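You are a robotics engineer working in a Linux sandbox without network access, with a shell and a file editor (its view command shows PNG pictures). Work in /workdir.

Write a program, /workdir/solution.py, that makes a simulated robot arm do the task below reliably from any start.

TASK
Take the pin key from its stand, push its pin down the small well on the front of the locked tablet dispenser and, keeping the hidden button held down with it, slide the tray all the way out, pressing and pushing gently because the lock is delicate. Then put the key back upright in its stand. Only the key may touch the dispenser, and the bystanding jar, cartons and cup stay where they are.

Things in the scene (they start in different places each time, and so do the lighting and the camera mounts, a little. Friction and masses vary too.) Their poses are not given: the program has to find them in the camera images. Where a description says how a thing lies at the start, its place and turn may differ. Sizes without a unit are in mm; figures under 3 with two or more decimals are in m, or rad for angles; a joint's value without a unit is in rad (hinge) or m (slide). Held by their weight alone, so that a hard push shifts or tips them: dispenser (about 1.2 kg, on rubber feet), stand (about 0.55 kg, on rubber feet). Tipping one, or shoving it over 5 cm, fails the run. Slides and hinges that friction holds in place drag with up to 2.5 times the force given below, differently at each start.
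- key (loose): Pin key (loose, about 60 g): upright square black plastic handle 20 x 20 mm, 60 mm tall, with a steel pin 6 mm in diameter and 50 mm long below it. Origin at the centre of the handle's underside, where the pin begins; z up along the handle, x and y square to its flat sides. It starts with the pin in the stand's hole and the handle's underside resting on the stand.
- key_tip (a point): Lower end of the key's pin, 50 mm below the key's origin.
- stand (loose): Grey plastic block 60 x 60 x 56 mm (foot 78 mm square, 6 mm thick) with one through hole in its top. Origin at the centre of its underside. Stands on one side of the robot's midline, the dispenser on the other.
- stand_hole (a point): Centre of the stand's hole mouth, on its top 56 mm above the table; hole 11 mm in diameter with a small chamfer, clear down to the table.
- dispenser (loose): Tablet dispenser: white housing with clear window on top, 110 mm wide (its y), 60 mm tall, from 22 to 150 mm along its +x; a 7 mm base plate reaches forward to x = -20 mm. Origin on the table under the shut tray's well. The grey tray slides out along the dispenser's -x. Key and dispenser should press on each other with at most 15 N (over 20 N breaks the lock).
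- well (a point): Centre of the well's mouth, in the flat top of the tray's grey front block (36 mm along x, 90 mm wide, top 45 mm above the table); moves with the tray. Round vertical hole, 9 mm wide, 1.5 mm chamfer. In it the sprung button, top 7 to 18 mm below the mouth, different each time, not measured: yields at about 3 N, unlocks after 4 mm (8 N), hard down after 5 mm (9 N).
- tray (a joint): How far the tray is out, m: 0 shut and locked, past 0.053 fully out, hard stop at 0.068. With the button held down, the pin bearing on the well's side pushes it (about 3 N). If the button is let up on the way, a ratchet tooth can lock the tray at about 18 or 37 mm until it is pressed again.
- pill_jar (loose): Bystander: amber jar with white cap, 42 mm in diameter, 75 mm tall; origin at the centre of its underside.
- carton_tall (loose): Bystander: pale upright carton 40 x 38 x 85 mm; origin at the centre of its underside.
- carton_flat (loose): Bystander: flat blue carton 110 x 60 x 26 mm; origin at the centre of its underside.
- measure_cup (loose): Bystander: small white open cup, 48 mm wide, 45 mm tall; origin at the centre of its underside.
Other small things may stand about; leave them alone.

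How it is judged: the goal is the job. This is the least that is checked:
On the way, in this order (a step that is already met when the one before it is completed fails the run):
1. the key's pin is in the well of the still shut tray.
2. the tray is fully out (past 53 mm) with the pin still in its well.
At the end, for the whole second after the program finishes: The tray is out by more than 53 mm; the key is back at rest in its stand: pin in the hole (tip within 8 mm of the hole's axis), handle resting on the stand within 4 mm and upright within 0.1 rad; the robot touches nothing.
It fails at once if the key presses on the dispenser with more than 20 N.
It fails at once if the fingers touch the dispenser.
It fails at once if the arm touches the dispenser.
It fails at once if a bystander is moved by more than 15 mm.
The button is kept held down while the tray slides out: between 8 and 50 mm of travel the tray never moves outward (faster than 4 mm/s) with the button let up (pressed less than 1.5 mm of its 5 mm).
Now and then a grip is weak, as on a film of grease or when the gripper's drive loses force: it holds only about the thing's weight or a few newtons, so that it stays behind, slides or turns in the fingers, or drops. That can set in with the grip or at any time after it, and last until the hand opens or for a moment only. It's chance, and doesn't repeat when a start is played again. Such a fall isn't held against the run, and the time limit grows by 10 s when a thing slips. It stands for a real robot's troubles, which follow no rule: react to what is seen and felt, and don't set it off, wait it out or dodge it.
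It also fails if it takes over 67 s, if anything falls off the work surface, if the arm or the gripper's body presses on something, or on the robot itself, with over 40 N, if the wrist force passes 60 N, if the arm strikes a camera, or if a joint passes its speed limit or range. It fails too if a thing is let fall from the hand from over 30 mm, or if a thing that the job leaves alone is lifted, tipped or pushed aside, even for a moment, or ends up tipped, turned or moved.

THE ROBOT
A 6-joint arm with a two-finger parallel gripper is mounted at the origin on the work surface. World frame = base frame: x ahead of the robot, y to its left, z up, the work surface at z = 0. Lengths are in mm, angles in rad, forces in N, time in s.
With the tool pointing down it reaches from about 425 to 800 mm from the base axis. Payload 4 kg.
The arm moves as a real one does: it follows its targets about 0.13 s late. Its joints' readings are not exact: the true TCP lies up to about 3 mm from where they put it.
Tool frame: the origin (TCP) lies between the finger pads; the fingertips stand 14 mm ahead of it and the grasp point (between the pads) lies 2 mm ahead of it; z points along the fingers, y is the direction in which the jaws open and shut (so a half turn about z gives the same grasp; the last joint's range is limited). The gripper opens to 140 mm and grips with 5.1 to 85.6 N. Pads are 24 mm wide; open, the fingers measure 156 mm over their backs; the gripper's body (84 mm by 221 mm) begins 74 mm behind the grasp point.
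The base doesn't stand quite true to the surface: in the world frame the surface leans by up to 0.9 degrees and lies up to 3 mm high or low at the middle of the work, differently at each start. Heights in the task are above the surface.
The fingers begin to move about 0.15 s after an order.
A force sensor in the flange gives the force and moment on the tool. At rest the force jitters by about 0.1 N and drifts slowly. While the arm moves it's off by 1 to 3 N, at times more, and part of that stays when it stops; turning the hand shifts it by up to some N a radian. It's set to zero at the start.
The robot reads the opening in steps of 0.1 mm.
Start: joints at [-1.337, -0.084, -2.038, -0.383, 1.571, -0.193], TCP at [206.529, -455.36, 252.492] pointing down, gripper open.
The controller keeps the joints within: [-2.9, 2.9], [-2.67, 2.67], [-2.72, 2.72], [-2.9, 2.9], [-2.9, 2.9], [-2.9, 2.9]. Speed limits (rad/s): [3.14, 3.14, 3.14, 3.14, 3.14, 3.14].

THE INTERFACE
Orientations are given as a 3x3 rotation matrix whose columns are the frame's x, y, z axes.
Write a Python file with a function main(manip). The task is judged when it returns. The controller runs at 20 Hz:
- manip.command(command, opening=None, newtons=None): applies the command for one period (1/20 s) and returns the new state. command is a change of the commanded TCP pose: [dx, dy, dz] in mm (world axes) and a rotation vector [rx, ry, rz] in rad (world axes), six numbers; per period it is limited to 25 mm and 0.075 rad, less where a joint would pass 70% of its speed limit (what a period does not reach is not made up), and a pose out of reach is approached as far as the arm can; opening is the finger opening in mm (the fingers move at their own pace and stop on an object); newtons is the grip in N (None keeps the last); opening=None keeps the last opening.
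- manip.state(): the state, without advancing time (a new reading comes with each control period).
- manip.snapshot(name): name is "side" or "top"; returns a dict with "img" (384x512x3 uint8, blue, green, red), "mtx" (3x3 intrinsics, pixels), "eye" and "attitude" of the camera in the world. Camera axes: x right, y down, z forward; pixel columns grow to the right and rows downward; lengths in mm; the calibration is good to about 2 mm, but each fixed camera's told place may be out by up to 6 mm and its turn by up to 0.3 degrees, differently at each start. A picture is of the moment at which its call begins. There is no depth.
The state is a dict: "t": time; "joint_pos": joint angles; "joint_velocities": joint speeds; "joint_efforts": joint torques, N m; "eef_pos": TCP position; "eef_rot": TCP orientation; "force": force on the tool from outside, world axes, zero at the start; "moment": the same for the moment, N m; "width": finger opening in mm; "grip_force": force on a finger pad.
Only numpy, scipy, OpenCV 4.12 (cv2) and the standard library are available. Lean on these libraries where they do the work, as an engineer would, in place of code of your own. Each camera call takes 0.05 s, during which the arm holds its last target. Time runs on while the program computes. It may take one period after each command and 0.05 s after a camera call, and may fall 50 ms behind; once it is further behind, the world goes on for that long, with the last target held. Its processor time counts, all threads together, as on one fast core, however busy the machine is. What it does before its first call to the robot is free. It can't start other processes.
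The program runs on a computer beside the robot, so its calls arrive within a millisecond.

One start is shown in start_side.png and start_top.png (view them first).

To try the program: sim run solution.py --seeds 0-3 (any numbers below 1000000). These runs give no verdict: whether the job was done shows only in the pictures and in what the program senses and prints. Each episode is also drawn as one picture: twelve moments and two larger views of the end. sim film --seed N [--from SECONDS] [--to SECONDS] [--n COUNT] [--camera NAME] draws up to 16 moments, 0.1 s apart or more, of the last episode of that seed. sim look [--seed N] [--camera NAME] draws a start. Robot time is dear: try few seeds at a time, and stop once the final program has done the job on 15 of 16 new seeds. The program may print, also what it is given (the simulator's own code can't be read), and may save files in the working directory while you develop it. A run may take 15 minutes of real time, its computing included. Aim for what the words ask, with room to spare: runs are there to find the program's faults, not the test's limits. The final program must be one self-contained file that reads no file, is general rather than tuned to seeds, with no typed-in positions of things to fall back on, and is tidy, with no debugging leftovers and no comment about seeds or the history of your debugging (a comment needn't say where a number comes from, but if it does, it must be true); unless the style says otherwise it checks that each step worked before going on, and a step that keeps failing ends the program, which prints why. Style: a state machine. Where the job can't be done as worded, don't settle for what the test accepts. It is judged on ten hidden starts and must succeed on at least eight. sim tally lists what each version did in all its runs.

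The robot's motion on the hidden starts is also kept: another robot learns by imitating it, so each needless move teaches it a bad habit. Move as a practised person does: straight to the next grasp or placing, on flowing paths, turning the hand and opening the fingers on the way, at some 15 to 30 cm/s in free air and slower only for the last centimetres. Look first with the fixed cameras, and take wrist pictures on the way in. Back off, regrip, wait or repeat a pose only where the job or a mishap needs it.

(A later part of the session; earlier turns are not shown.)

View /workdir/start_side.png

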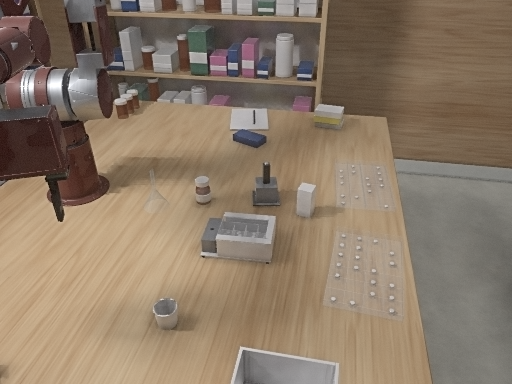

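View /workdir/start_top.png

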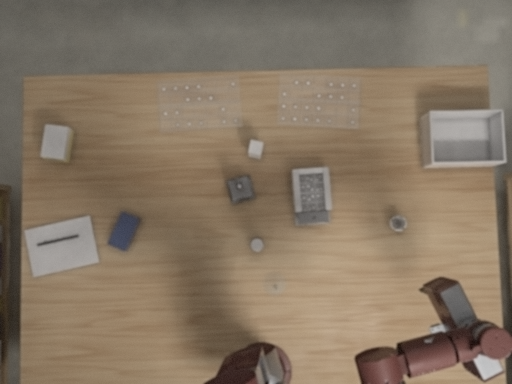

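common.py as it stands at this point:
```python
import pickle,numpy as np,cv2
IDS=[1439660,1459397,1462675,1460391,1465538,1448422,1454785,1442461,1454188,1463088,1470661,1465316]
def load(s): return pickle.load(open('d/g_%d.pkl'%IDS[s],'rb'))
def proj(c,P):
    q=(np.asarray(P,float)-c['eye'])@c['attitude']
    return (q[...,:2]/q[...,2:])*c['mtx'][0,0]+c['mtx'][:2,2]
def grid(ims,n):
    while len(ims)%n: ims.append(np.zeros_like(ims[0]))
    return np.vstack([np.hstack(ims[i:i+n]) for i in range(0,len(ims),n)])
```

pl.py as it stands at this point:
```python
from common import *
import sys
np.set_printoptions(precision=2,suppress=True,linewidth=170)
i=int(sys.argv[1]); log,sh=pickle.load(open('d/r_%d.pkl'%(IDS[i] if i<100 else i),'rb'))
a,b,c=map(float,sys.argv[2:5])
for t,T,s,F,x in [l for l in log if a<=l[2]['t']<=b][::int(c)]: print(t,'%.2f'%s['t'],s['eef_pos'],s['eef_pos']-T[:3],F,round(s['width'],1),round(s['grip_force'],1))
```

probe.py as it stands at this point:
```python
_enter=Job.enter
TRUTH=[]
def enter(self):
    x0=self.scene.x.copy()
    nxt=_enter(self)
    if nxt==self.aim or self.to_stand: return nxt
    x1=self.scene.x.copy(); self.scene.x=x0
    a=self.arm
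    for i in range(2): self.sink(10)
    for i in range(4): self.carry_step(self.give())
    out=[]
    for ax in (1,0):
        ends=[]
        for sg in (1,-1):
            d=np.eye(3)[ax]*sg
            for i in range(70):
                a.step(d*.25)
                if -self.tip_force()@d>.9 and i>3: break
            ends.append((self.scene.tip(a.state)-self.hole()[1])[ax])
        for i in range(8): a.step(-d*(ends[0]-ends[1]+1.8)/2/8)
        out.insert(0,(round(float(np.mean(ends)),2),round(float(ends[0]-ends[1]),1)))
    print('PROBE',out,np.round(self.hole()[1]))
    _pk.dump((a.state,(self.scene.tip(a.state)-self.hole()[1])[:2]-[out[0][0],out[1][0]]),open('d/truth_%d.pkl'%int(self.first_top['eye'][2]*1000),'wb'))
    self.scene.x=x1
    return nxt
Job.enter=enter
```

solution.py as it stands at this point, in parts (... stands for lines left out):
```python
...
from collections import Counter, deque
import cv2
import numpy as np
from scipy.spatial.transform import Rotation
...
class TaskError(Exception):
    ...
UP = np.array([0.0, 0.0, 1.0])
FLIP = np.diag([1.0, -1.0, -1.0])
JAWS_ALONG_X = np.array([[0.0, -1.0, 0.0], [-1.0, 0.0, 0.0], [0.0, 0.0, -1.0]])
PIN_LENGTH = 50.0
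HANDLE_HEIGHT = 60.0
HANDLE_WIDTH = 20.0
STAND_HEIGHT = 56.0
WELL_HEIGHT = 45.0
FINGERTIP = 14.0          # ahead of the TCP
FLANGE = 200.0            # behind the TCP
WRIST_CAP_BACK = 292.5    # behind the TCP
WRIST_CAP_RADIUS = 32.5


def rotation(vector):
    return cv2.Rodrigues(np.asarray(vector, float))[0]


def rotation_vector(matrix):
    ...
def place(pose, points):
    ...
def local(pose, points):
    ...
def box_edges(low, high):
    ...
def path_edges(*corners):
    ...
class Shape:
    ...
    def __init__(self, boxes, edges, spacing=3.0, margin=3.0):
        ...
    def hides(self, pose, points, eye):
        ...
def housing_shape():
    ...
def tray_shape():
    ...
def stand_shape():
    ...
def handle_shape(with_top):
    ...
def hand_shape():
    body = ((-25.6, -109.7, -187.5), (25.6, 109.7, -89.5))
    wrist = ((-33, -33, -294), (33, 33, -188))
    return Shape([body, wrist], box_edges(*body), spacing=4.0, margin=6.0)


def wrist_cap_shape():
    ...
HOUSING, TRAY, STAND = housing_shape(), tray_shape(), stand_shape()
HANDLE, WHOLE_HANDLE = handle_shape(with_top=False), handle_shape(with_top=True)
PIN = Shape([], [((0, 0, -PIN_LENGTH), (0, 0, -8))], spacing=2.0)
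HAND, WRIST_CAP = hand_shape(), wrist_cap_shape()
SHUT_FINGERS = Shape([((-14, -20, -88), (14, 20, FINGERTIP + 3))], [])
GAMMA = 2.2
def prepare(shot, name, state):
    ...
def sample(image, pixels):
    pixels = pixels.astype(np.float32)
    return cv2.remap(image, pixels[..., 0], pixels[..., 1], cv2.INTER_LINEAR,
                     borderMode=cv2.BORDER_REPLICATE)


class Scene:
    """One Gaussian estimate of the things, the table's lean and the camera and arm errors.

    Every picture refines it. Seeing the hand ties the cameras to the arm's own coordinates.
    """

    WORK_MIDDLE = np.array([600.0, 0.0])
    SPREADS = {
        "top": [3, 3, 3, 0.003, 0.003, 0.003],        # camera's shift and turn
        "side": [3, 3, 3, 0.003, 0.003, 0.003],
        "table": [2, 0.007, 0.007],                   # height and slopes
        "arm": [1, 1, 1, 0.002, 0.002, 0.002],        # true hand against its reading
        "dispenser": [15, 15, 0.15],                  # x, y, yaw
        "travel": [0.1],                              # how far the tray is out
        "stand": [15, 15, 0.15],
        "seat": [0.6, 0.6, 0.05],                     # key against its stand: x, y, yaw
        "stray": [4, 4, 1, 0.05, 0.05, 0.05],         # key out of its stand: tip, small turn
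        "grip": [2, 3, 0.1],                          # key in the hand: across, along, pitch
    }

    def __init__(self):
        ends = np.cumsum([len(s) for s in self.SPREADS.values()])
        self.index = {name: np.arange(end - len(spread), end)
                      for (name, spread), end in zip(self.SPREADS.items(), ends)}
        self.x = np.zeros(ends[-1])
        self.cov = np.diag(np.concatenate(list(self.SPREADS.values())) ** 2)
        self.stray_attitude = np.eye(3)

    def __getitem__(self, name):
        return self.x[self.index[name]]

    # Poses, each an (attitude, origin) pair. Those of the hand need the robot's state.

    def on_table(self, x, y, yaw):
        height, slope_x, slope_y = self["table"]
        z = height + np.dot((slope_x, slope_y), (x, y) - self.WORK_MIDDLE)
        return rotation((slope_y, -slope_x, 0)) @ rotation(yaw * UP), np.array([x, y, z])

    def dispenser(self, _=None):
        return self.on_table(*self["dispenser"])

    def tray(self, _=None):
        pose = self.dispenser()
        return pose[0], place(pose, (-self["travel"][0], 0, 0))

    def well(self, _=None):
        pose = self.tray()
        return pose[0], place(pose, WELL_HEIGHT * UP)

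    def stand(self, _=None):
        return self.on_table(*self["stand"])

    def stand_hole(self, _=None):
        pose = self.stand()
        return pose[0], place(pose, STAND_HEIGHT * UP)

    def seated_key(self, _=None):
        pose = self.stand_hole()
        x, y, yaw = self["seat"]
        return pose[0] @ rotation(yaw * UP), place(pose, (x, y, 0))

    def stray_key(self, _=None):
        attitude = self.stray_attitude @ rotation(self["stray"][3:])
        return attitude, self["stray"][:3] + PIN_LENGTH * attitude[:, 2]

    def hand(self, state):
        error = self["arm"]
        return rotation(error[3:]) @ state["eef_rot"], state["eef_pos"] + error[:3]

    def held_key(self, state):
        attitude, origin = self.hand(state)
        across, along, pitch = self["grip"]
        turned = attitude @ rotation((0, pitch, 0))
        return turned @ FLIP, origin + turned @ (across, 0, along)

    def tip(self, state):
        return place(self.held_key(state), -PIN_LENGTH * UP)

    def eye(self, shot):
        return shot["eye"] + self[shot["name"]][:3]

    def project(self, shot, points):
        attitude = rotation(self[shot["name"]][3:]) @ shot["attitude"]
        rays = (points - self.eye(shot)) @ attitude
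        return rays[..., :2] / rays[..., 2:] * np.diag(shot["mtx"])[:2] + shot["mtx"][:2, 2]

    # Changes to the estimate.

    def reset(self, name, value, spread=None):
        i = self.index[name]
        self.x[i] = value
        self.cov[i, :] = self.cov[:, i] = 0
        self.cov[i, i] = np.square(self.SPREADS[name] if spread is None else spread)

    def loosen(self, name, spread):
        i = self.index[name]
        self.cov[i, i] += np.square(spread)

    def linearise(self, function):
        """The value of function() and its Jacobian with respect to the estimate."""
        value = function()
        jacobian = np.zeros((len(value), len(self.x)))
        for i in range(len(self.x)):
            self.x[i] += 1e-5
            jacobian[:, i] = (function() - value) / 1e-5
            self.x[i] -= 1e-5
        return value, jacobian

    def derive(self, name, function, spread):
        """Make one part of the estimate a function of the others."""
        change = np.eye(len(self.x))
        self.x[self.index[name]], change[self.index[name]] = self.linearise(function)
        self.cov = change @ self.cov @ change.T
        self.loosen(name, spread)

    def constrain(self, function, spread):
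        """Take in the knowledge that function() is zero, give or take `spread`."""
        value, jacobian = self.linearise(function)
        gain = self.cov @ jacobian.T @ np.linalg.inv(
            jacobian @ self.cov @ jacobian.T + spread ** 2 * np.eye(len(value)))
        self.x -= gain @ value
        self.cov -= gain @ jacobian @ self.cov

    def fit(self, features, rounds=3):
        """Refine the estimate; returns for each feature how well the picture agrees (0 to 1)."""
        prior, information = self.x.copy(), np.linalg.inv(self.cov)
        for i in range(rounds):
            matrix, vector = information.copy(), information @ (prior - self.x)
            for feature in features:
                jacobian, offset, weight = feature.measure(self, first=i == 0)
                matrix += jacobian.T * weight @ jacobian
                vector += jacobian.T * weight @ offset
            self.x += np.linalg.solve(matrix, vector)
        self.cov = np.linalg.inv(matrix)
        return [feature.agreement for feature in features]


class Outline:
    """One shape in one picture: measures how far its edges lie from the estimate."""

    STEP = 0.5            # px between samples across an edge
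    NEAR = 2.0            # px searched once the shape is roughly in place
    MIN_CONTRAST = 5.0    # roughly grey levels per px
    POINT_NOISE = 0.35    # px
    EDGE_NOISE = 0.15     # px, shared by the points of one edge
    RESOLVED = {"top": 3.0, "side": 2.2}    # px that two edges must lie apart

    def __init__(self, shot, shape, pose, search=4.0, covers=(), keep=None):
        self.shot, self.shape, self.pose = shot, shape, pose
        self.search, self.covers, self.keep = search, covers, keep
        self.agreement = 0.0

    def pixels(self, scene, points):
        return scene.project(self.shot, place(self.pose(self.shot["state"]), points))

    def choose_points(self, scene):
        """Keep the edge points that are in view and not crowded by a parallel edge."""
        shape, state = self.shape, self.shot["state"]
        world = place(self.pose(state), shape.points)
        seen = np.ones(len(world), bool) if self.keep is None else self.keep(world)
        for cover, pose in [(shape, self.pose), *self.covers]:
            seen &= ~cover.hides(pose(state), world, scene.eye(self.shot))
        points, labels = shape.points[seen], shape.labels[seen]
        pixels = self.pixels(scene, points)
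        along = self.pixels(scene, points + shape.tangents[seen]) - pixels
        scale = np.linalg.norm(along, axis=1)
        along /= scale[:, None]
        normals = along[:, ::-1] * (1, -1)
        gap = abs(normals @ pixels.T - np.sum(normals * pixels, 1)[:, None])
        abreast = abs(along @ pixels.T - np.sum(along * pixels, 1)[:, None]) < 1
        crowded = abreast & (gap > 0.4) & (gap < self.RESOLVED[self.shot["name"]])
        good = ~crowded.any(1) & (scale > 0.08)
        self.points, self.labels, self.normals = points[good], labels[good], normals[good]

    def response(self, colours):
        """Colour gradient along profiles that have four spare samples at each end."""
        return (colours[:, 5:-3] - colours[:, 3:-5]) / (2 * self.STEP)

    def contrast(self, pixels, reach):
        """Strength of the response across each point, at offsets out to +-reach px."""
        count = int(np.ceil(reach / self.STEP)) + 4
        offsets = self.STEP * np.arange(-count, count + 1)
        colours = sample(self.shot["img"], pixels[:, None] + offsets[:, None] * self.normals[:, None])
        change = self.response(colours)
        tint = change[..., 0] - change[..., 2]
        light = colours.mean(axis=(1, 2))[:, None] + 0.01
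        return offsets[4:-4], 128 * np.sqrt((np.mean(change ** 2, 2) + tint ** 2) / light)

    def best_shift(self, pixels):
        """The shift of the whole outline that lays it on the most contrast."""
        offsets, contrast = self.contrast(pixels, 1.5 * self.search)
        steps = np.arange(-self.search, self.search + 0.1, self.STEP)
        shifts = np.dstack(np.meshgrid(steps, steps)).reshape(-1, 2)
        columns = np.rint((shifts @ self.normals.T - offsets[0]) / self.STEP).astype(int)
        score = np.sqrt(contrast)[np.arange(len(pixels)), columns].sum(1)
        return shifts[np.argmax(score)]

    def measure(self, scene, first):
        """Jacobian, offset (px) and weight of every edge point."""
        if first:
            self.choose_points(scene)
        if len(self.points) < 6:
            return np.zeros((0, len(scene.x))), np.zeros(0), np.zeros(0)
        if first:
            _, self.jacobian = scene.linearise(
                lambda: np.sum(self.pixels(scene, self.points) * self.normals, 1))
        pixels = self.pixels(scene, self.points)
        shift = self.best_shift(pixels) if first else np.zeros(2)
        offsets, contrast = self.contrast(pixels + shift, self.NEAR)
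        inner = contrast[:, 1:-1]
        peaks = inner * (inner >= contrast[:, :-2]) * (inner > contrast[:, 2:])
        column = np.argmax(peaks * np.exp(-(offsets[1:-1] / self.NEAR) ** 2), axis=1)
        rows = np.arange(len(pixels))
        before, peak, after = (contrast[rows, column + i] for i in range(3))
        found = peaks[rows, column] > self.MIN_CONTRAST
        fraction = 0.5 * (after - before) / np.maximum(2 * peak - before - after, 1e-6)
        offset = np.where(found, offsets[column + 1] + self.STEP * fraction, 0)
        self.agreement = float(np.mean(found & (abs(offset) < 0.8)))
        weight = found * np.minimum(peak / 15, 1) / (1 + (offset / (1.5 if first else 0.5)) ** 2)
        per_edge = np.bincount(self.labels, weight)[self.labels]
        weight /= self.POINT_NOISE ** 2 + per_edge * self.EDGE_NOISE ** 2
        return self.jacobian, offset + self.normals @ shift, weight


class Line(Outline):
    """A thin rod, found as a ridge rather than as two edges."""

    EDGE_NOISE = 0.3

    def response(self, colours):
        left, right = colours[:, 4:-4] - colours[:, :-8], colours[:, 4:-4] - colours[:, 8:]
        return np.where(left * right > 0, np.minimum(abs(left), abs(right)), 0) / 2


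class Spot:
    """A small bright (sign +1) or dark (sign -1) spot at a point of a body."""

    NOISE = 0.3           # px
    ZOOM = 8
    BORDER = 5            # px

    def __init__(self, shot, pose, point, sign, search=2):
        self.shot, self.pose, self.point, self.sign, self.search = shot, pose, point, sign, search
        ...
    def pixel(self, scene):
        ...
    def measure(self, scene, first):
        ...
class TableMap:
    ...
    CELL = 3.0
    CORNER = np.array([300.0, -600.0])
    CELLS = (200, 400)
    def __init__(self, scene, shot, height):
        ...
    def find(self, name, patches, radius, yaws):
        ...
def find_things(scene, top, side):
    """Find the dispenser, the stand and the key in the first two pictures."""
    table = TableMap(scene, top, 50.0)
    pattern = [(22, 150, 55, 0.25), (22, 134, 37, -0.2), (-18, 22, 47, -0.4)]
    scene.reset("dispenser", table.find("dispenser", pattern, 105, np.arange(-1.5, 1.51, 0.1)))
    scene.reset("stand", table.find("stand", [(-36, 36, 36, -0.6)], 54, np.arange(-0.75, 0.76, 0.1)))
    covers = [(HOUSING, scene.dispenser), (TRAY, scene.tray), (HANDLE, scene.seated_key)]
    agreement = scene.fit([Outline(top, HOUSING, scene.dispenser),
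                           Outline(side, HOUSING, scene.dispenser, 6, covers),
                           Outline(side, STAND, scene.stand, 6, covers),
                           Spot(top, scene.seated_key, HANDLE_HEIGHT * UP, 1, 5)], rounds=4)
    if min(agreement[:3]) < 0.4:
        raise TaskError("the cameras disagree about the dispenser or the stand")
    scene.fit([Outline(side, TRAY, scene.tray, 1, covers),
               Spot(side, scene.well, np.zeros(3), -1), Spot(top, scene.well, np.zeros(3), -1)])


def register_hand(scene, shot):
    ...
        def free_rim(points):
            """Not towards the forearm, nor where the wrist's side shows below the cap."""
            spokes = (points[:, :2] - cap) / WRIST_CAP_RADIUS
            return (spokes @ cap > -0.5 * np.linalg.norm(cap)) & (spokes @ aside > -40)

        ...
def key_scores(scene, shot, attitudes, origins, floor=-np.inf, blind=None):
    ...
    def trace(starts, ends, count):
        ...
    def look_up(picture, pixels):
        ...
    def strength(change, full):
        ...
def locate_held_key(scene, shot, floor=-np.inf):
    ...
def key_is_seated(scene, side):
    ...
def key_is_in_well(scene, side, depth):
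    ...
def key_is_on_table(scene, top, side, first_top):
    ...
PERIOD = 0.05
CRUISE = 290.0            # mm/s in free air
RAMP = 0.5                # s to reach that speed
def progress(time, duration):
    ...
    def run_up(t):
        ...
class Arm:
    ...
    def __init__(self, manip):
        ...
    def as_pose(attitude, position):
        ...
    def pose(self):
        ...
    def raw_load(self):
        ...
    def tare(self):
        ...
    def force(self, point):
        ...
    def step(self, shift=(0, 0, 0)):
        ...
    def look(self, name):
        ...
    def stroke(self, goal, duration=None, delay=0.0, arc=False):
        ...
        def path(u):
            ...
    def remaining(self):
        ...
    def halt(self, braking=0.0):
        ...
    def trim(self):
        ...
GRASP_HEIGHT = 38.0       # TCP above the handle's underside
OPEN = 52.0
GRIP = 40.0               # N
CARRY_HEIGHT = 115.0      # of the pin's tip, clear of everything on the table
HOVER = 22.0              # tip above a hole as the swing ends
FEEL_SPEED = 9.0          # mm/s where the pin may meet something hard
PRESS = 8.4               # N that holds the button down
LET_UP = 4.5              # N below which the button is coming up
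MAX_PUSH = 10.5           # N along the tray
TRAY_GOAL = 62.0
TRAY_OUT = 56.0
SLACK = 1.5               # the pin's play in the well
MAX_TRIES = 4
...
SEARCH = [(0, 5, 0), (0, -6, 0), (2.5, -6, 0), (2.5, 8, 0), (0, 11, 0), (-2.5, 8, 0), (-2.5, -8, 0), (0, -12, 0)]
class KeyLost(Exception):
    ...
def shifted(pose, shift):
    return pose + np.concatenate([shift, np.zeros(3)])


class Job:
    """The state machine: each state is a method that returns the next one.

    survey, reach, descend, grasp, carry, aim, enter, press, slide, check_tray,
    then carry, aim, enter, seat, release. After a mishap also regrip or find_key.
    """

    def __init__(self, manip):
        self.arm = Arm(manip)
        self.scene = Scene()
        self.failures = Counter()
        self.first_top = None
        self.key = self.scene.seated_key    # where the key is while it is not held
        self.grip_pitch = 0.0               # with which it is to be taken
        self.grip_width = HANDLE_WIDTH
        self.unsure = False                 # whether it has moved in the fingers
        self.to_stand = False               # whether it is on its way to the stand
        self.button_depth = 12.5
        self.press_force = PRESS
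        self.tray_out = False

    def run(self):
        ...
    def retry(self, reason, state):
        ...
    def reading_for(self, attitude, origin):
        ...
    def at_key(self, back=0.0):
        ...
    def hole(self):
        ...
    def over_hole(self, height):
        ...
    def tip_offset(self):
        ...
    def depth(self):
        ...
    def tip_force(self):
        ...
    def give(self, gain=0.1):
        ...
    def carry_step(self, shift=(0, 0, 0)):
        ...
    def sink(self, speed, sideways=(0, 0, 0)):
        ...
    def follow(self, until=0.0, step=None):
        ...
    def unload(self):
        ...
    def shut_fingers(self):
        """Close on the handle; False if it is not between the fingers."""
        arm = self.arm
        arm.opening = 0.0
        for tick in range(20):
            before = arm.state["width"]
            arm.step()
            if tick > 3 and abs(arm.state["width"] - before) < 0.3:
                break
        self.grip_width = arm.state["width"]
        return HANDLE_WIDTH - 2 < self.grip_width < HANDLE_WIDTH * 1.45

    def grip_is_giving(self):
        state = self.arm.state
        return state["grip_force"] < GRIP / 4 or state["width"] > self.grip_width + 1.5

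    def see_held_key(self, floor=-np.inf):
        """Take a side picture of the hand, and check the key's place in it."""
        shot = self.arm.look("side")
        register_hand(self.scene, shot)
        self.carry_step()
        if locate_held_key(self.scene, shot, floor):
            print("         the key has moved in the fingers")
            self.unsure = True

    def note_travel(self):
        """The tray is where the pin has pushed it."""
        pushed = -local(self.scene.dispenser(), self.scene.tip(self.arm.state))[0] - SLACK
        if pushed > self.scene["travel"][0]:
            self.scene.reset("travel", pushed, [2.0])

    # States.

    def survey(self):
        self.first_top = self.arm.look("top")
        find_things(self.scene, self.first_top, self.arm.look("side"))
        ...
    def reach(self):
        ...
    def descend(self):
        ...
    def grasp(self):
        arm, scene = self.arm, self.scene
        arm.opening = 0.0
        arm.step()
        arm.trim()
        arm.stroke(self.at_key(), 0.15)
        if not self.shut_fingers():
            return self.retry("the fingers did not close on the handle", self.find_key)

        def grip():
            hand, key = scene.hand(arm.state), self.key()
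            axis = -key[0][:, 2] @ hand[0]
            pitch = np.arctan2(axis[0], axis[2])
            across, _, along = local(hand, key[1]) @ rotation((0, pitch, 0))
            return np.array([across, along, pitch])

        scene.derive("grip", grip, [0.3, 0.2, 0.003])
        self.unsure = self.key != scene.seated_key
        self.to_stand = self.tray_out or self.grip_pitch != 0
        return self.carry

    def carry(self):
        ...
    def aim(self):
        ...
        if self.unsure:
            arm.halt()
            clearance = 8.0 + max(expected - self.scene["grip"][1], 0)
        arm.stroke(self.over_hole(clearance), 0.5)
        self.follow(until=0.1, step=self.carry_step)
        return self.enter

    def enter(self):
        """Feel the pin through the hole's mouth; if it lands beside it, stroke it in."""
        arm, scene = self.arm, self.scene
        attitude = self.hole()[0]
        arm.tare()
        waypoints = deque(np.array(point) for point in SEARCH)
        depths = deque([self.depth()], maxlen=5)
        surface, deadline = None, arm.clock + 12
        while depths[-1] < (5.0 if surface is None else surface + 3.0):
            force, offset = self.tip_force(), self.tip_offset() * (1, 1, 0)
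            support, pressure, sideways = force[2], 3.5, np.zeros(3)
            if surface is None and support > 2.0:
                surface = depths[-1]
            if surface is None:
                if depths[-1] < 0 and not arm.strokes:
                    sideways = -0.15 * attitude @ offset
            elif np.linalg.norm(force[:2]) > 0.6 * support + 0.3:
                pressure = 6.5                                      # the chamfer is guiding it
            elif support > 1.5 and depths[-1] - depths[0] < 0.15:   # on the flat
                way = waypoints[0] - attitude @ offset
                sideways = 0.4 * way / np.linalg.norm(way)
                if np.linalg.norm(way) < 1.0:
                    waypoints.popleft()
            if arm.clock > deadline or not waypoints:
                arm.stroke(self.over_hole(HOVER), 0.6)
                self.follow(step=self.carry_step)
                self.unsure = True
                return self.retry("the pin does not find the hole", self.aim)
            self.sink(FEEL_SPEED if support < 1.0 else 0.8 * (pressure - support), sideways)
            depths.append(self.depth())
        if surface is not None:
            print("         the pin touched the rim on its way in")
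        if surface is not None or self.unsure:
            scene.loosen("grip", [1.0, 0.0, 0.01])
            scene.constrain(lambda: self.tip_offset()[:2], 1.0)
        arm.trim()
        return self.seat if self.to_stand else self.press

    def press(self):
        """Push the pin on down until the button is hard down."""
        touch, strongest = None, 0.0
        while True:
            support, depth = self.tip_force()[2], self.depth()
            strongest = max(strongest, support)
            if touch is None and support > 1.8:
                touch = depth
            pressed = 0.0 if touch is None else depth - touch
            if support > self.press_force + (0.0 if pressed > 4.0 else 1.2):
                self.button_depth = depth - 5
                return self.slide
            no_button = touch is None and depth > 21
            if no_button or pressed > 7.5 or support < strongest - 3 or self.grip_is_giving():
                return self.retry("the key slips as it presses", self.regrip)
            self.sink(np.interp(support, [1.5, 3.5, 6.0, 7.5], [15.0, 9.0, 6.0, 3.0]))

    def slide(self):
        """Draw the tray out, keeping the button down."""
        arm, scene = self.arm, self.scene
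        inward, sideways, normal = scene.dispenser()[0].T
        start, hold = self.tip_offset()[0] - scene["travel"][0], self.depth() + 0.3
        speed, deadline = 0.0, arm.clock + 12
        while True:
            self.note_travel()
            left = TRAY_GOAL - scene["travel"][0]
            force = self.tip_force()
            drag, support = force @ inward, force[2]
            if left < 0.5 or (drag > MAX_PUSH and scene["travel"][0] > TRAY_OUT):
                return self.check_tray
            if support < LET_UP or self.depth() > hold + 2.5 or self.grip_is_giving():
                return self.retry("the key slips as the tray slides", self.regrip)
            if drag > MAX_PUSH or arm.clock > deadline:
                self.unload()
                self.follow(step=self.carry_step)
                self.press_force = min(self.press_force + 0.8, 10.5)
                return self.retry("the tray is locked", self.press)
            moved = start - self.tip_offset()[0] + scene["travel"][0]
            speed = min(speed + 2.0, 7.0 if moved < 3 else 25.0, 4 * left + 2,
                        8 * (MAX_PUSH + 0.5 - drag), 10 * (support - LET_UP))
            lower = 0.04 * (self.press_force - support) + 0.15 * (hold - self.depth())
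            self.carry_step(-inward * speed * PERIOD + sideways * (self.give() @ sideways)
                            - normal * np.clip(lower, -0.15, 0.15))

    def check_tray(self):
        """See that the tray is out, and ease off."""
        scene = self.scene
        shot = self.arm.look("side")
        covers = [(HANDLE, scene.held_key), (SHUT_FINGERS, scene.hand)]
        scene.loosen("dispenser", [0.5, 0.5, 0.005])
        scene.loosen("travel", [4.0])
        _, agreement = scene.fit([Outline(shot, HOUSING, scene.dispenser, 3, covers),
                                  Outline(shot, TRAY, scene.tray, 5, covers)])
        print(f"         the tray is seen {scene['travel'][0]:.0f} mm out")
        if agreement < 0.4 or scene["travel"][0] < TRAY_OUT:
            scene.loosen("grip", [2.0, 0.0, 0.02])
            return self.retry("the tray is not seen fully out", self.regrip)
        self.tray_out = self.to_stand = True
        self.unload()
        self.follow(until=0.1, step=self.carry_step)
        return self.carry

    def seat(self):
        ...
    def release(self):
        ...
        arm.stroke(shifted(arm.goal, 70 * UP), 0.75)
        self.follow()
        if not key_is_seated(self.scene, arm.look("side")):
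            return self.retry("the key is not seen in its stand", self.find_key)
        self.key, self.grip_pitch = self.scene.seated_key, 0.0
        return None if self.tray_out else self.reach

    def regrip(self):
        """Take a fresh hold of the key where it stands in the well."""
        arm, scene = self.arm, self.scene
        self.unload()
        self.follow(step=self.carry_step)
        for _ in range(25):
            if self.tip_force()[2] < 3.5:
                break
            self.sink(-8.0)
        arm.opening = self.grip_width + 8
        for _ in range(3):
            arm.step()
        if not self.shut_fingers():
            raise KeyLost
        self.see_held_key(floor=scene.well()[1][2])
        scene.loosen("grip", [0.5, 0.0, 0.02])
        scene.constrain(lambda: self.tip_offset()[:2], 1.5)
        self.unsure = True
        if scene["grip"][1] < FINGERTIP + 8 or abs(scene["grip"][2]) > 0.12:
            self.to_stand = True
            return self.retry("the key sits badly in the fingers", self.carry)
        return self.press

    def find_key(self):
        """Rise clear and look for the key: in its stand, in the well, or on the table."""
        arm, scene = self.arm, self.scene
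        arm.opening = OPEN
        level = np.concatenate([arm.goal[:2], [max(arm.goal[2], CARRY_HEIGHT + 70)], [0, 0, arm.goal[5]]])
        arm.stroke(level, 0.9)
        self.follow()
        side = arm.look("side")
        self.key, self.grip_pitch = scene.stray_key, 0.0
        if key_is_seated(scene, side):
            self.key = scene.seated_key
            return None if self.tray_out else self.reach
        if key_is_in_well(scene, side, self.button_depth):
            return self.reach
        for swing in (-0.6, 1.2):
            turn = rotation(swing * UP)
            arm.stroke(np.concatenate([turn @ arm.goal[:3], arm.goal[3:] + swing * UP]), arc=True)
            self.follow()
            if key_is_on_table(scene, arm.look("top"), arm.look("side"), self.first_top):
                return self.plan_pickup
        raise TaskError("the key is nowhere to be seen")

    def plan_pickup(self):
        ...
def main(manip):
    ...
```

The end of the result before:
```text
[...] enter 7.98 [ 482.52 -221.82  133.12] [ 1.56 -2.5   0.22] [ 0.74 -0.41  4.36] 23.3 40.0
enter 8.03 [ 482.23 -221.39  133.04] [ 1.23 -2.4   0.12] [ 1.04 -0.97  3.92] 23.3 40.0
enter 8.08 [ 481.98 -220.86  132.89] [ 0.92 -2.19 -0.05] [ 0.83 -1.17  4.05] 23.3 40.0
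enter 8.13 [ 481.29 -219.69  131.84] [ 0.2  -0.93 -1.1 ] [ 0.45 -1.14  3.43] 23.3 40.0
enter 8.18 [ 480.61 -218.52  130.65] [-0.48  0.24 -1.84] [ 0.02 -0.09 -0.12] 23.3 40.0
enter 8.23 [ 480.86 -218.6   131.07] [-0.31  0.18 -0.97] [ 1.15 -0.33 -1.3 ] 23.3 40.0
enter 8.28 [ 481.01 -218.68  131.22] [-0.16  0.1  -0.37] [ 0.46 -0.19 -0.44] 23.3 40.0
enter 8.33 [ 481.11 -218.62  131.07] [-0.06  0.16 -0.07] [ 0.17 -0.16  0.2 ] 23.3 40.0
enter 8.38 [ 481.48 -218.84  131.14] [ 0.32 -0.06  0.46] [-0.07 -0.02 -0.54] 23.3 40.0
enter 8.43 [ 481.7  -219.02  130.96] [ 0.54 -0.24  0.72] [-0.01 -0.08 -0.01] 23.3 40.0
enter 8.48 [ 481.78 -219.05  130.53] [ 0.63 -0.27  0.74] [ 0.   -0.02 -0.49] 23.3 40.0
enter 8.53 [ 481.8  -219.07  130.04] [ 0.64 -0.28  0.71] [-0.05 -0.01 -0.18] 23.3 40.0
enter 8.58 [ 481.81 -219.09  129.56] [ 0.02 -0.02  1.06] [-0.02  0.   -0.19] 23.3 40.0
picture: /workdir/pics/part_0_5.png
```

```bash
cd /workdir; python3 -c "
from common import *
log,sh=pickle.load(open('d/r_%d.pkl'%IDS[5],'rb'))
p=None
for l in log:
    g=round(l[2]['grip_force'])
    if g!=p: print(l[0],round(l[2]['t'],2),g,round(l[2]['width'],1),end=' | ')
    p=g
"; mkdir -p tr; cat > mk.py <<'E'
from common import *
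import solution as S
D={}
for sd,err in {0:(1.01,-.39),2:(.62,-1.01),3:(.4,.92),4:(1.,.26),5:(-.9,2.8)}.items():
    log,sh=pickle.load(open('old/r_%d.pkl'%IDS[sd],'rb')); l=[l for l in log if l[0]=='enter'][8]
    sc=S.Scene(); sc.x=l[4]; D[sd]=(log,sh,l[2],(sc.tip(l[2])-sc.well()[1])[:2]-err)
for sd in (1,6,7,8,9):
    D[sd]=pickle.load(open('d/r_%d.pkl'%IDS[sd],'rb'))+pickle.load(open('d/truth_%d.pkl'%IDS[sd],'rb'))
pickle.dump({k:([l[2] for l in v[0] if l[0]=='grasp' and l[2]['t']<8][-1],[x[:4] for x in v[1][:6]],v[2],v[3]) for k,v in D.items()},open('tr/all.pkl','wb'))
E
python3 mk.py; cat > rp.py <<'E'
from common import *
import solution as S,types,re
np.set_printoptions(precision=2,suppress=True,linewidth=190)
D=pickle.load(open('tr/all.pkl','rb'))
src=open('solution.py').read()
def run(subs=(),hole=True,show=False):
    t=src
    for a,b in subs: assert a in t,a; t=t.replace(a,b)
    S=types.ModuleType('S'); exec(t,S.__dict__)
    E=[]
    for sd,(gs,sh,st,true) in sorted(D.items()):
        P=[S.prepare(k,n,s) for _,n,s,k in sh]; sc=S.Scene(); S.find_things(sc,P[0],P[1])
        S.register_hand(sc,P[2]);S.register_hand(sc,P[3])
        def grip():
            hand, key = sc.hand(gs), sc.seated_key()
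            axis = -key[0][:, 2] @ hand[0]; pitch = np.arctan2(axis[0], axis[2])
            a, _, b = S.local(hand, key[1]) @ S.rotation((0, pitch, 0)); return np.array([a,b,pitch])
        jaw=S.local(sc.hand(gs),sc.seated_key()[1])[1]
        sc.derive('grip',grip,[.3,.2,.003]); sc.loosen('arm',[.7,.7,.7,.001,.001,.001])
        S.register_hand(sc,P[4])
        if hole: sc.fit([S.Spot(P[4],sc.stand_hole,np.zeros(3),-1)])
        S.register_hand(sc,P[5])
        E.append([*((sc.tip(st)-sc.well()[1])[:2]-true),np.sign(sc['dispenser'][1])])
        if show: print(sd,np.array(E[-1]),sc['dispenser'],sc['stand'],sc['table']*[1,100,100],sc['arm']*[1,1,1,1e3,1e3,1e3],round(jaw,2))
    E=np.array(E); m=E[:,2]<0
    print([b for a,b in subs],hole,'x %.2f~%.2f  y- %.2f y+ %.2f ~%.2f rms %.2f max %.2f'%(E[:,0].mean(),E[:,0].std(),E[m,1].mean(),E[~m,1].mean(),np.std(np.r_[E[m,1]-E[m,1].mean(),E[~m,1]-E[~m,1].mean()]),np.sqrt(np.mean(E[:,:2]**2)*2),np.linalg.norm(E[:,:2],axis=1).max()))
if __name__=='__main__':
  run(show=True); run(hole=False)
  for r in (31.5,32,32.5):
    for z in (290,295,298): run([('RADIUS = 32.5','RADIUS = %g'%r),('BACK = 292.5','BACK = %g'%z)])
  run([('109.7','110.2')]); run([('109.7','109.2')])
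  run([('EDGE_NOISE = 0.15','EDGE_NOISE = 0.3')]); run([('NOISE = 0.3           # px','NOISE = 0.15')]);run([('NOISE = 0.3           # px','NOISE = 0.6')])
E
OMP_NUM_THREADS=1 OPENBLAS_NUM_THREADS=1 python3 rp.py
```

```text
reach 0.28 0 140.5 | grasp 4.98 40 19.8 | carry 6.73 26 19.9 | carry 6.78 25 19.9 | carry 6.83 24 19.9 | press 25.68 40 19.8 | regrip 28.38 0 23.9 | grasp 34.66 40 19.8 | release 41.96 0 24.6 | grasp 45.56 40 19.8 | regrip 63.26 0 24.0 | regrip 63.46 40 19.7 | regrip 64.01 0 23.8 | regrip 64.21 40 19.7 | regrip 64.41 17 19.9 | regrip 64.46 5 20.0 | regrip 64.51 4 20.0 | regrip 64.76 0 24.0 | regrip 64.96 40 19.6 | 0 [ 0.99 -0.75  1.  ] [527.93 187.59  -0.34] [576.17 -64.52   0.17] [ 2.04 -0.78  0.79] [ 0.45 -0.41 -0.42 -0.54 -0.84 -0.46] 1.81
1 [-0.39  2.58 -1.  ] [ 520.06 -301.02    0.31] [650.58 115.85  -0.06] [-1.44 -0.96 -0.05] [ 0.51  1.05 -0.08 -0.58 -0.06  0.35] 1.32
2 [ 0.6  -1.26  1.  ] [553.37 253.64  -0.29] [ 536.68 -167.43   -0.35] [-1.56  0.09  1.18] [ 0.18  0.72  0.18 -0.86 -1.69  1.29] 0.65
3 [ 0.33  1.26 -1.  ] [ 560.89 -264.48    0.05] [538.93 119.13  -0.27] [-1.55  0.89 -0.12] [ 0.8   0.84  0.42 -0.01 -1.42  0.61] -0.03
4 [ 0.96 -0.01  1.  ] [587.34 119.83  -0.29] [ 661.93 -204.33   -0.25] [ 1.8  -0.77 -0.13] [-0.44 -0.2  -0.61 -0.2  -0.95  0.03] 1.43
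5 [-0.88  2.85 -1.  ] [ 420.04 -151.98   -0.15] [537.95 288.69  -0.36] [-1.41 -0.2   1.28] [ 0.55  0.79  0.22 -0.59 -0.59  0.7 ] -0.44
6 [ 1.01 -0.9   1.  ] [448.92 263.47  -0.09] [ 564.64 -226.34   -0.12] [ 1.66 -0.6   0.1 ] [-0.86  0.55 -0.77 -1.05 -1.89 -2.42] 1.12
7 [ 1.12  1.02 -1.  ] [ 562.09 -103.07   -0.19] [489.29 188.78   0.27] [1.71 0.08 0.95] [ 0.31  0.36 -0.11 -0.31 -5.64  0.77] 0.22
8 [ 1.63 -0.69  1.  ] [424.22 335.98   0.2 ] [ 575.22 -148.58   -0.1 ] [-0.51 -0.46 -0.13] [ 0.11 -0.51  0.35 -0.19 -1.56  0.66] 0.95
9 [-0.08  2.8  -1.  ] [ 482.76 -221.35    0.19] [480.34  84.48   0.34] [-1.42 -0.69 -0.27] [ 1.07  1.8  -0.32 -1.18  0.61  0.69] 1.0
[] True x 0.53~0.74  y- 2.10 y+ -0.72 ~0.63 rms 1.92 max 2.98
[] False x 0.51~0.73  y- 2.19 y+ -0.65 ~0.71 rms 1.98 max 3.22
['RADIUS = 31.5', 'BACK = 290'] True x 0.80~0.65  y- 0.50 y+ 0.89 ~0.63 rms 1.41 max 2.09
['RADIUS = 31.5', 'BACK = 295'] True x 0.64~0.70  y- 1.96 y+ -0.30 ~0.44 rms 1.75 max 2.40
['RADIUS = 31.5', 'BACK = 298'] True x 0.54~0.72  y- 2.60 y+ -1.09 ~0.52 rms 2.25 max 3.16
['RADIUS = 32', 'BACK = 290'] True x 0.73~0.68  y- 1.04 y+ 0.42 ~0.62 rms 1.42 max 1.84
['RADIUS = 32', 'BACK = 295'] True x 0.55~0.74  y- 2.11 y+ -0.81 ~0.65 rms 1.96 max 3.04
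['RADIUS = 32', 'BACK = 298'] True x 0.43~0.78  y- 2.76 y+ -1.54 ~0.75 rms 2.52 max 3.89
['RADIUS = 32.5', 'BACK = 290'] True x 0.62~0.72  y- 1.61 y+ -0.07 ~0.59 rms 1.60 max 2.44
['RADIUS = 32.5', 'BACK = 295'] True x 0.43~0.74  y- 2.61 y+ -1.30 ~0.69 rms 2.34 max 3.72
['RADIUS = 32.5', 'BACK = 298'] True x 0.35~0.83  y- 3.29 y+ -2.02 ~0.79 rms 2.98 max 4.51
['110.2'] True x 0.41~0.78  y- 2.26 y+ -0.75 ~0.67 rms 2.02 max 3.21
['109.2'] True x 0.77~0.58  y- 1.88 y+ -0.64 ~0.62 rms 1.81 max 2.64
['EDGE_NOISE = 0.3'] True x 0.25~0.73  y- 1.96 y+ -0.70 ~0.76 rms 1.82 max 3.12
['NOISE = 0.15'] True x 0.52~0.71  y- 2.30 y+ -0.88 ~0.71 rms 2.08 max 3.57
['NOISE = 0.6'] True x 0.46~0.67  y- 2.05 y+ -0.70 ~0.86 rms 1.94 max 3.11
```

```bash
cd /workdir; cat > rp2.py <<'E'
from rp import *
base=[('RADIUS = 32.5','RADIUS = 31.5'),('BACK = 292.5','BACK = 291.5')]
def body(cx=0,cy=0,hy=109.7,t=187.5,b=89.5,hx=25.6): return [('((-25.6, -109.7, -187.5), (25.6, 109.7, -89.5))','((%g,%g,%g),(%g,%g,%g))'%(cx-hx,cy-hy,-t,cx+hx,cy+hy,-b))]
run(base,show=True)
for k in (dict(cy=-.8),dict(cy=.8),dict(cx=1),dict(cx=-1),dict(hy=110.3),dict(t=188.5,b=90.5),dict(hx=26.5)): run(base+body(**k))
run(base+[('Spot(top, scene.seated_key, HANDLE_HEIGHT * UP','Spot(top, scene.seated_key, 63 * UP')])
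run(base+[('"arm": [1, 1, 1, 0.002, 0.002, 0.002]','"arm": [1, 1, 1, 0.001, 0.001, 0.002]')])
run(base+[('spokes @ aside > -40','spokes @ aside > -100')])
run(base+[('spokes @ cap > -0.5','spokes @ cap > -0.2')])
E
OMP_NUM_THREADS=1 OPENBLAS_NUM_THREADS=1 python3 rp2.py | sed "s/'RADIUS = 31.5', 'BACK = 291.5'//"
```

```text
0 [1.32 0.24 1.  ] [527.72 187.77  -0.34] [575.93 -63.86   0.17] [ 2.1  -0.84  0.9 ] [ 0.45  0.11 -0.15 -0.89 -0.02 -0.5 ] 2.16
1 [ 0.02  1.5  -1.  ] [ 519.76 -300.5     0.31] [650.45 115.46  -0.05] [-1.12 -0.97  0.11] [ 0.54  0.83  0.35 -0.48  0.59  0.29] 1.62
2 [ 1.05 -0.03  1.  ] [553.21 253.7   -0.29] [ 536.4  -166.42   -0.35] [-1.52  0.03  1.34] [ 0.31  1.07  0.56 -1.09 -0.85  1.28] 1.46
3 [ 0.65  0.03 -1.  ] [ 560.53 -264.04    0.05] [538.65 118.75  -0.26] [-1.14  0.77  0.07] [ 0.81  0.48  0.87  0.13 -1.02  0.44] 0.22
4 [1.29 0.73 1.  ] [587.18 120.08  -0.29] [ 661.73 -203.61   -0.25] [ 1.87 -0.85 -0.04] [-0.33  0.13 -0.32 -0.47  0.12 -0.05] 1.94
5 [-0.74  1.22 -1.  ] [ 419.8  -151.53   -0.15] [538.   287.76  -0.36] [-1.14 -0.23  1.48] [ 0.61  0.4   0.72 -0.37 -0.16  0.51] -0.74
6 [1.16 0.7  1.  ] [448.82 263.33  -0.09] [ 564.38 -225.34   -0.13] [ 1.64 -0.67  0.25] [-0.8   0.98 -0.39 -1.37 -1.21 -2.43] 1.6
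7 [ 0.83 -0.35 -1.  ] [ 562.3  -103.17   -0.19] [489.83 187.88   0.27] [2.05 0.04 1.05] [ 0.61 -0.14  0.2   0.05 -3.83  1.02] 0.5
8 [1.54 1.01 1.  ] [424.04 335.71   0.2 ] [ 574.84 -147.52   -0.1 ] [-0.63 -0.5   0.04] [ 0.09 -0.11  0.75 -0.38 -1.36  0.69] 1.45
9 [ 0.36  1.53 -1.  ] [ 482.48 -220.99    0.19] [480.37  84.11   0.34] [-1.14 -0.79 -0.09] [ 1.22  1.22  0.3  -0.91  1.14  0.55] 1.34
[] True x 0.75~0.66  y- 0.78 y+ 0.53 ~0.62 rms 1.35 max 1.84
[, '((-25.6,-110.5,-187.5),(25.6,108.9,-89.5))'] True x 0.07~0.68  y- 0.79 y+ 0.59 ~0.65 rms 1.17 max 1.99
[, '((-25.6,-108.9,-187.5),(25.6,110.5,-89.5))'] True x 1.45~0.67  y- 0.89 y+ 0.51 ~0.64 rms 1.87 max 2.41
[, '((-24.6,-109.7,-187.5),(26.6,109.7,-89.5))'] True x 0.96~0.71  y- 1.00 y+ 0.42 ~0.61 rms 1.54 max 1.88
[, '((-26.6,-109.7,-187.5),(24.6,109.7,-89.5))'] True x 0.57~0.66  y- 0.67 y+ 0.68 ~0.64 rms 1.27 max 1.85
[, '((-25.6,-110.3,-187.5),(25.6,110.3,-89.5))'] True x 0.61~0.72  y- 1.05 y+ 0.47 ~0.64 rms 1.40 max 1.83
[, '((-25.6,-109.7,-188.5),(25.6,109.7,-90.5))'] True x 0.79~0.67  y- 0.65 y+ 0.79 ~0.65 rms 1.42 max 2.02
[, '((-26.5,-109.7,-187.5),(26.5,109.7,-89.5))'] True x 0.70~0.68  y- 0.99 y+ 0.53 ~0.64 rms 1.41 max 1.79
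[, 'Spot(top, scene.seated_key, 63 * UP'] True x 0.80~0.70  y- 0.65 y+ 0.71 ~0.58 rms 1.39 max 1.88
[, '"arm": [1, 1, 1, 0.001, 0.001, 0.002]'] True x 0.67~0.64  y- 0.81 y+ 0.53 ~0.62 rms 1.31 max 1.74
[, 'spokes @ aside > -100'] True x 0.73~0.67  y- 1.00 y+ 0.59 ~0.49 rms 1.38 max 1.86
[, 'spokes @ cap > -0.2'] True x 0.64~0.67  y- 0.99 y+ 1.43 ~1.58 rms 2.21 max 5.53
```

```bash
cd /workdir; python3 - <<'E'
exec(open('ed.py').read())
rep("WRIST_CAP_BACK = 292.5","WRIST_CAP_BACK = 291.5")
rep("WRIST_CAP_RADIUS = 32.5","WRIST_CAP_RADIUS = 31.5")
rep('((-25.6, -109.7, -187.5), (25.6, 109.7, -89.5))','((-25.8, -110.2, -187.5), (25.4, 109.2, -89.5))')
rep('[1, 1, 1, 0.002, 0.002, 0.002],        #','[1, 1, 1, 0.0015, 0.0015, 0.002],      #')
rep("spokes @ cap > -0.5 * np.linalg.norm(cap)) & (spokes @ aside > -40)","spokes @ cap > -0.55 * np.linalg.norm(cap)) & (spokes @ aside > -70)")
rep('''        self.button_depth = 12.5
''','''        self.button_top = None              # depth in the well, once felt
''')
rep('''return state["grip_force"] < GRIP / 4 or''','''return state["grip_force"] < 0.75 * GRIP or''')
rep('''        if not self.shut_fingers():
            return self.retry("the fingers did not close on the handle", self.find_key)
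''','''        if not self.shut_fingers():
            return self.retry("the fingers did not close on the handle", self.find_key)
        if self.grip_is_giving():
            self.ease_fingers()
            return self.retry("the grip is weak", self.grasp)
''')
rep('''    def grip_is_giving(self):''','''    def ease_fingers(self):
        """Open just enough to lose touch with the handle."""
        self.arm.opening = self.grip_width + 8
        for _ in range(3):
            self.arm.step()

    def grip_is_giving(self):''')
rep("self.unsure = self.key != scene.seated_key","self.unsure = bool(self.failures)")
rep('''            self.unsure = True

    def note_travel''','''            self.unsure = True
        return shot

    def see_tray(self, shot):
        """Measure the tray's travel in a side picture; False if it cannot be made out."""
        scene = self.scene
        covers = [(HANDLE, scene.held_key), (SHUT_FINGERS, scene.hand), (HOUSING, scene.dispenser)]
        scene.loosen("dispenser", [0.5, 0.5, 0.005])
        scene.loosen("travel", [4.0])
        return scene.fit([Outline(shot, HOUSING, scene.dispenser, 3, covers),
                          Outline(shot, TRAY, scene.tray, 5, covers)])[1] > 0.4

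    def note_travel''')
between("    def enter(self):","    def slide(self):",'''    def enter(self):
        """Feel the pin through the hole's mouth, until it sinks freely."""
        arm = self.arm
        arm.tare()
        while self.depth() < 5.0:
            if self.tip_force()[2] > 2.0:
                return self.search
            steering = self.depth() < 0 and not arm.strokes
            self.sink(FEEL_SPEED, -0.15 * steering * self.hole()[0] @ (self.tip_offset() * (1, 1, 0)))
        return self.entered()

    def search(self):
        """The pin has landed beside the hole: stroke it lightly over the surface until it drops in."""
        arm, scene = self.arm, self.scene
        self.unsure = True
        waypoints = deque(np.array(point) for point in SEARCH)
        depths = deque([self.depth() - 0.2] * 4 + [self.depth()], maxlen=5)
        surface = resting = depths[-1]
        deadline = arm.clock + 12
        while depths[-1] < resting + 2.5:
            force = self.tip_force()
            support, pressure, sideways = force[2], 3.0, np.zeros(3)
            in_chamfer_reach = depths[-1] < surface + 2.0           # any deeper, and the key is slipping
            if support > 1.0:
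                resting = depths[-1]
            if np.linalg.norm(force[:2]) > 0.6 * support + 0.3:     # the chamfer is guiding it
                pressure = 5.0
            elif support > 1.2 and not (in_chamfer_reach and depths[-1] - depths[0] > 0.15):
                way = waypoints[0] - self.hole()[0] @ (self.tip_offset() * (1, 1, 0))
                sideways = 0.4 * way / np.linalg.norm(way)
                if np.linalg.norm(way) < 1.0:
                    waypoints.popleft()
            if arm.clock > deadline or not waypoints or depths[-1] > surface + 14:
                arm.stroke(self.over_hole(HOVER), 0.6)
                self.follow(step=self.carry_step)
                return self.retry("the pin does not find the hole", self.aim)
            self.sink(FEEL_SPEED if support < 0.8 else np.clip(pressure - support, -4, 2), sideways)
            depths.append(self.depth())
        slid = max(resting - surface - 1.5, 0)
        scene.reset("grip", scene["grip"] - (0, slid, 0), [1.5, 1.5, 0.02])
        return self.entered()

    def entered(self):
        if self.unsure:
            self.scene.loosen("grip", [1.0, 0.0, 0.01])
            self.scene.constrain(lambda: self.tip_offset()[:2], 1.0)
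        self.arm.trim()
        self.button_top = None
        return self.seat if self.to_stand else self.press

    def press(self):
        """Push the pin on down until the button is hard down."""
        strongest = 0.0
        while True:
            support, depth = self.tip_force()[2], self.depth()
            strongest = max(strongest, support)
            if self.button_top is None and support > 1.8:
                self.button_top = depth
            if self.button_top is None:
                slipping = depth > 21
            else:
                pressed = depth - self.button_top
                slipping = pressed > 7.5 or support < strongest - 3 or self.grip_is_giving()
                if support > self.press_force + (0.0 if pressed > 4.0 else 1.2):
                    if pressed > 2.5:
                        return self.slide
                    self.arm.stroke(self.over_hole(HOVER), 0.6)
                    self.follow(step=self.carry_step)
                    self.unsure = True
                    return self.retry("the pin is not on the button", self.aim)
            if slipping:
                return self.retry("the key slips as it presses", self.regrip)
            self.sink(np.interp(support, [1.5, 3.5, 6.0, 7.5], [15.0, 9.0, 6.0, 3.0]))

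''')
between("    def check_tray(self):","        self.tray_out = self.to_stand",'''    def check_tray(self):
        """See that the tray is out, and ease off."""
        seen = self.see_tray(self.arm.look("side"))
        travel = self.scene["travel"][0]
        print(f"         the tray is {travel:.0f} mm out")
        if not seen or travel < TRAY_OUT:
            return self.retry("the tray is not seen fully out", self.regrip)
''')
between("    def regrip(self):","    def find_key(self):",'''    def regrip(self):
        """Take a fresh hold of the key where it stands in the well, or failing that in its stand."""
        scene = self.scene
        self.unload()
        self.follow(step=self.carry_step)
        for _ in range(25):
            if self.tip_force()[2] < 3.5:
                break
            self.sink(-8.0)
        self.see_tray(self.see_held_key(floor=scene.well()[1][2]))
        self.unsure = True
        _, along, pitch = scene["grip"]
        if self.depth() < 4 or along < FINGERTIP + 6 or abs(pitch) > 0.15:
            self.to_stand = True
            return self.retry("the key sits badly in the fingers", self.carry)
        self.ease_fingers()
        if not self.shut_fingers():
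            raise KeyLost
        return self.entered()

''')
rep('''        if key_is_in_well(scene, side, self.button_depth):
''','''        if key_is_in_well(scene, side, 12.5 if self.button_top is None else self.button_top):
''')
rep('''        self.arm.trim()
        self.button_top = None
        return self.seat if self.to_stand else self.press
''','''        self.arm.trim()
        if self.to_stand:
            return self.seat
        self.button_top = None
        return self.press
''')
rep('''    then carry, aim, enter, seat, release. After a mishap also regrip or find_key.
''','''    then carry, aim, enter, seat, release.
    After a mishap also search, regrip, find_key and plan_pickup.
''')
rep('''        arm.opening = 0.0
        for tick in range(20):
            before = arm.state["width"]
            arm.step()
            if tick > 3 and abs(arm.state["width"] - before) < 0.3:
                break
''','''        arm.opening = 0.0
        for tick in range(20):
            before = arm.state["width"]
            arm.step()
            if tick > 4 and abs(arm.state["width"] - before) < 0.3:
                break
''')
save()
E
cat > ks.py <<'E'
from common import *
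import solution as S,glob
ks=S.key_scores
def spy(*a,**k):
    r=ks(*a,**k); spy.r=r.max(); return r
S.key_scores=spy
fit=S.Scene.fit
def f2(s,*a,**k):
    r=fit(s,*a,**k); f2.r=r; return r
S.Scene.fit=f2
for f in sorted(glob.glob('d/r_*.pkl')):
  log,sh=pickle.load(open(f,'rb')); out=f[4:-4]; F=np.array([l[3] for l in log]); i=np.linalg.norm(F,axis=1).argmax()
  for tag,n,s,k,x,cov in sh:
    if n=='side' and tag in('release','check_tray','find_key'):
      sc=S.Scene(); sc.x=x.copy(); sc.cov=cov.copy(); p=S.prepare(k,n,s); f2.r=[0]
      a=S.key_is_seated(sc,p); out+=' | %s seated %s %.1f %.2f'%(tag,a,spy.r,f2.r[0])
      if tag!='check_tray': a=S.key_is_in_well(sc,p,12); out+=' well %s %.1f'%(a,spy.r)
  print(out,log[i][0],log[i][2]['t'],F[i].round(1))
E
export OMP_NUM_THREADS=1 OPENBLAS_NUM_THREADS=1; python3 ks.py; python3 -c "
from rp import *
run(show=True)"
```

```text
1439660 | check_tray seated False -14.0 0.00 | release seated True 27.7 0.92 well False 1.4 check_tray 18.45 [-4.7 -2.5 16.7]
1442461 | check_tray seated False -20.7 0.00 | release seated True 18.6 0.95 well False -17.9 slide 14.8417 [-1.2  0.  11.3]
1448422 | find_key seated False -9.5 0.00 well False -1.3 | find_key seated False -7.0 0.00 well False -2.2 | release seated True 31.0 0.69 well False -14.1 aim 38.0583 [ -5.8 -13.    1.9]
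1454188 | check_tray seated False -17.9 0.00 | release seated True 38.4 1.00 well False -9.4 slide 13.9 [-1.  -0.5 11.5]
1454785 | check_tray seated False -22.0 0.00 | release seated True 46.2 0.83 well False -5.9 slide 17.0 [ 7.4 -0.4 10.3]
1459397 | check_tray seated False -16.7 0.00 | release seated True 39.7 1.00 well False -18.1 slide 19.3 [ 4.7  1.8 10.1]
1460391 | check_tray seated False -17.0 0.00 | release seated True 38.6 0.75 well False -22.4 release 32.1917 [-4.9 -0.6  9.7]
1462675 | check_tray seated False -14.1 0.00 | release seated True 40.4 0.87 well False -11.1 carry 18.25 [-3.6 -2.7 15.1]
1463088 | check_tray seated False -20.0 0.00 | release seated True 24.4 0.93 well False -21.7 release 23.2333 [-7.9 -0.6 14.3]
1465538 | check_tray seated False -22.0 0.00 | release seated True 41.7 0.75 well False -14.1 carry 18.6 [-4.  -1.6 15.5]
0 [0.87 0.18 1.  ] [528.16 187.79  -0.34] [576.33 -63.83   0.17] [ 2.14 -0.85  0.89] [ 0.47  0.09 -0.12 -0.61  0.11 -0.52] 1.85
1 [-0.33  1.43 -1.  ] [ 520.1  -300.41    0.31] [650.87 115.49  -0.05] [-1.04 -0.98  0.09] [ 0.54  0.85  0.36 -0.39  0.7   0.24] 1.26
2 [0.6  0.14 1.  ] [553.67 253.65  -0.29] [ 536.83 -166.39   -0.35] [-1.53  0.01  1.34] [ 0.33  1.05  0.59 -0.84 -0.51  1.27] 1.09
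3 [ 0.09  0.09 -1.  ] [ 560.95 -264.      0.05] [539.18 118.73  -0.27] [-1.15  0.76  0.05] [ 0.75  0.49  0.85  0.09 -0.28  0.45] -0.37
4 [0.89 0.95 1.  ] [587.63 120.08  -0.29] [ 662.15 -203.41   -0.25] [ 1.84 -0.86 -0.  ] [-0.32  0.13 -0.31 -0.33  0.18 -0.15] 1.54
5 [-1.22  1.45 -1.  ] [ 420.22 -151.51   -0.15] [538.43 287.83  -0.36] [-1.13 -0.26  1.46] [ 0.6   0.48  0.74 -0.37  0.38  0.58] -1.13
6 [0.67 0.58 1.  ] [449.31 263.34  -0.09] [ 564.85 -225.48   -0.13] [ 1.66 -0.7   0.22] [-0.74  0.94 -0.39 -0.97 -0.74 -2.47] 1.15
7 [-0.04  0.85 -1.  ] [ 562.86 -104.15   -0.19] [490.3  187.74   0.27] [2.21 0.05 0.85] [ 0.54  0.66 -0.38 -0.59 -2.06  1.23] 0.13
8 [1.02 1.14 1.  ] [424.51 335.77   0.2 ] [ 575.23 -147.41   -0.1 ] [-0.63 -0.51  0.05] [ 0.1  -0.06  0.75 -0.33 -0.88  0.7 ] 1.1
9 [-0.05  1.34 -1.  ] [ 482.97 -221.09    0.19] [480.86  84.06   0.34] [-0.99 -0.79 -0.13] [ 1.26  1.2   0.26 -0.97  1.29  0.46] 0.99
[] True x 0.25~0.66  y- 1.03 y+ 0.60 ~0.46 rms 1.19 max 1.89
```

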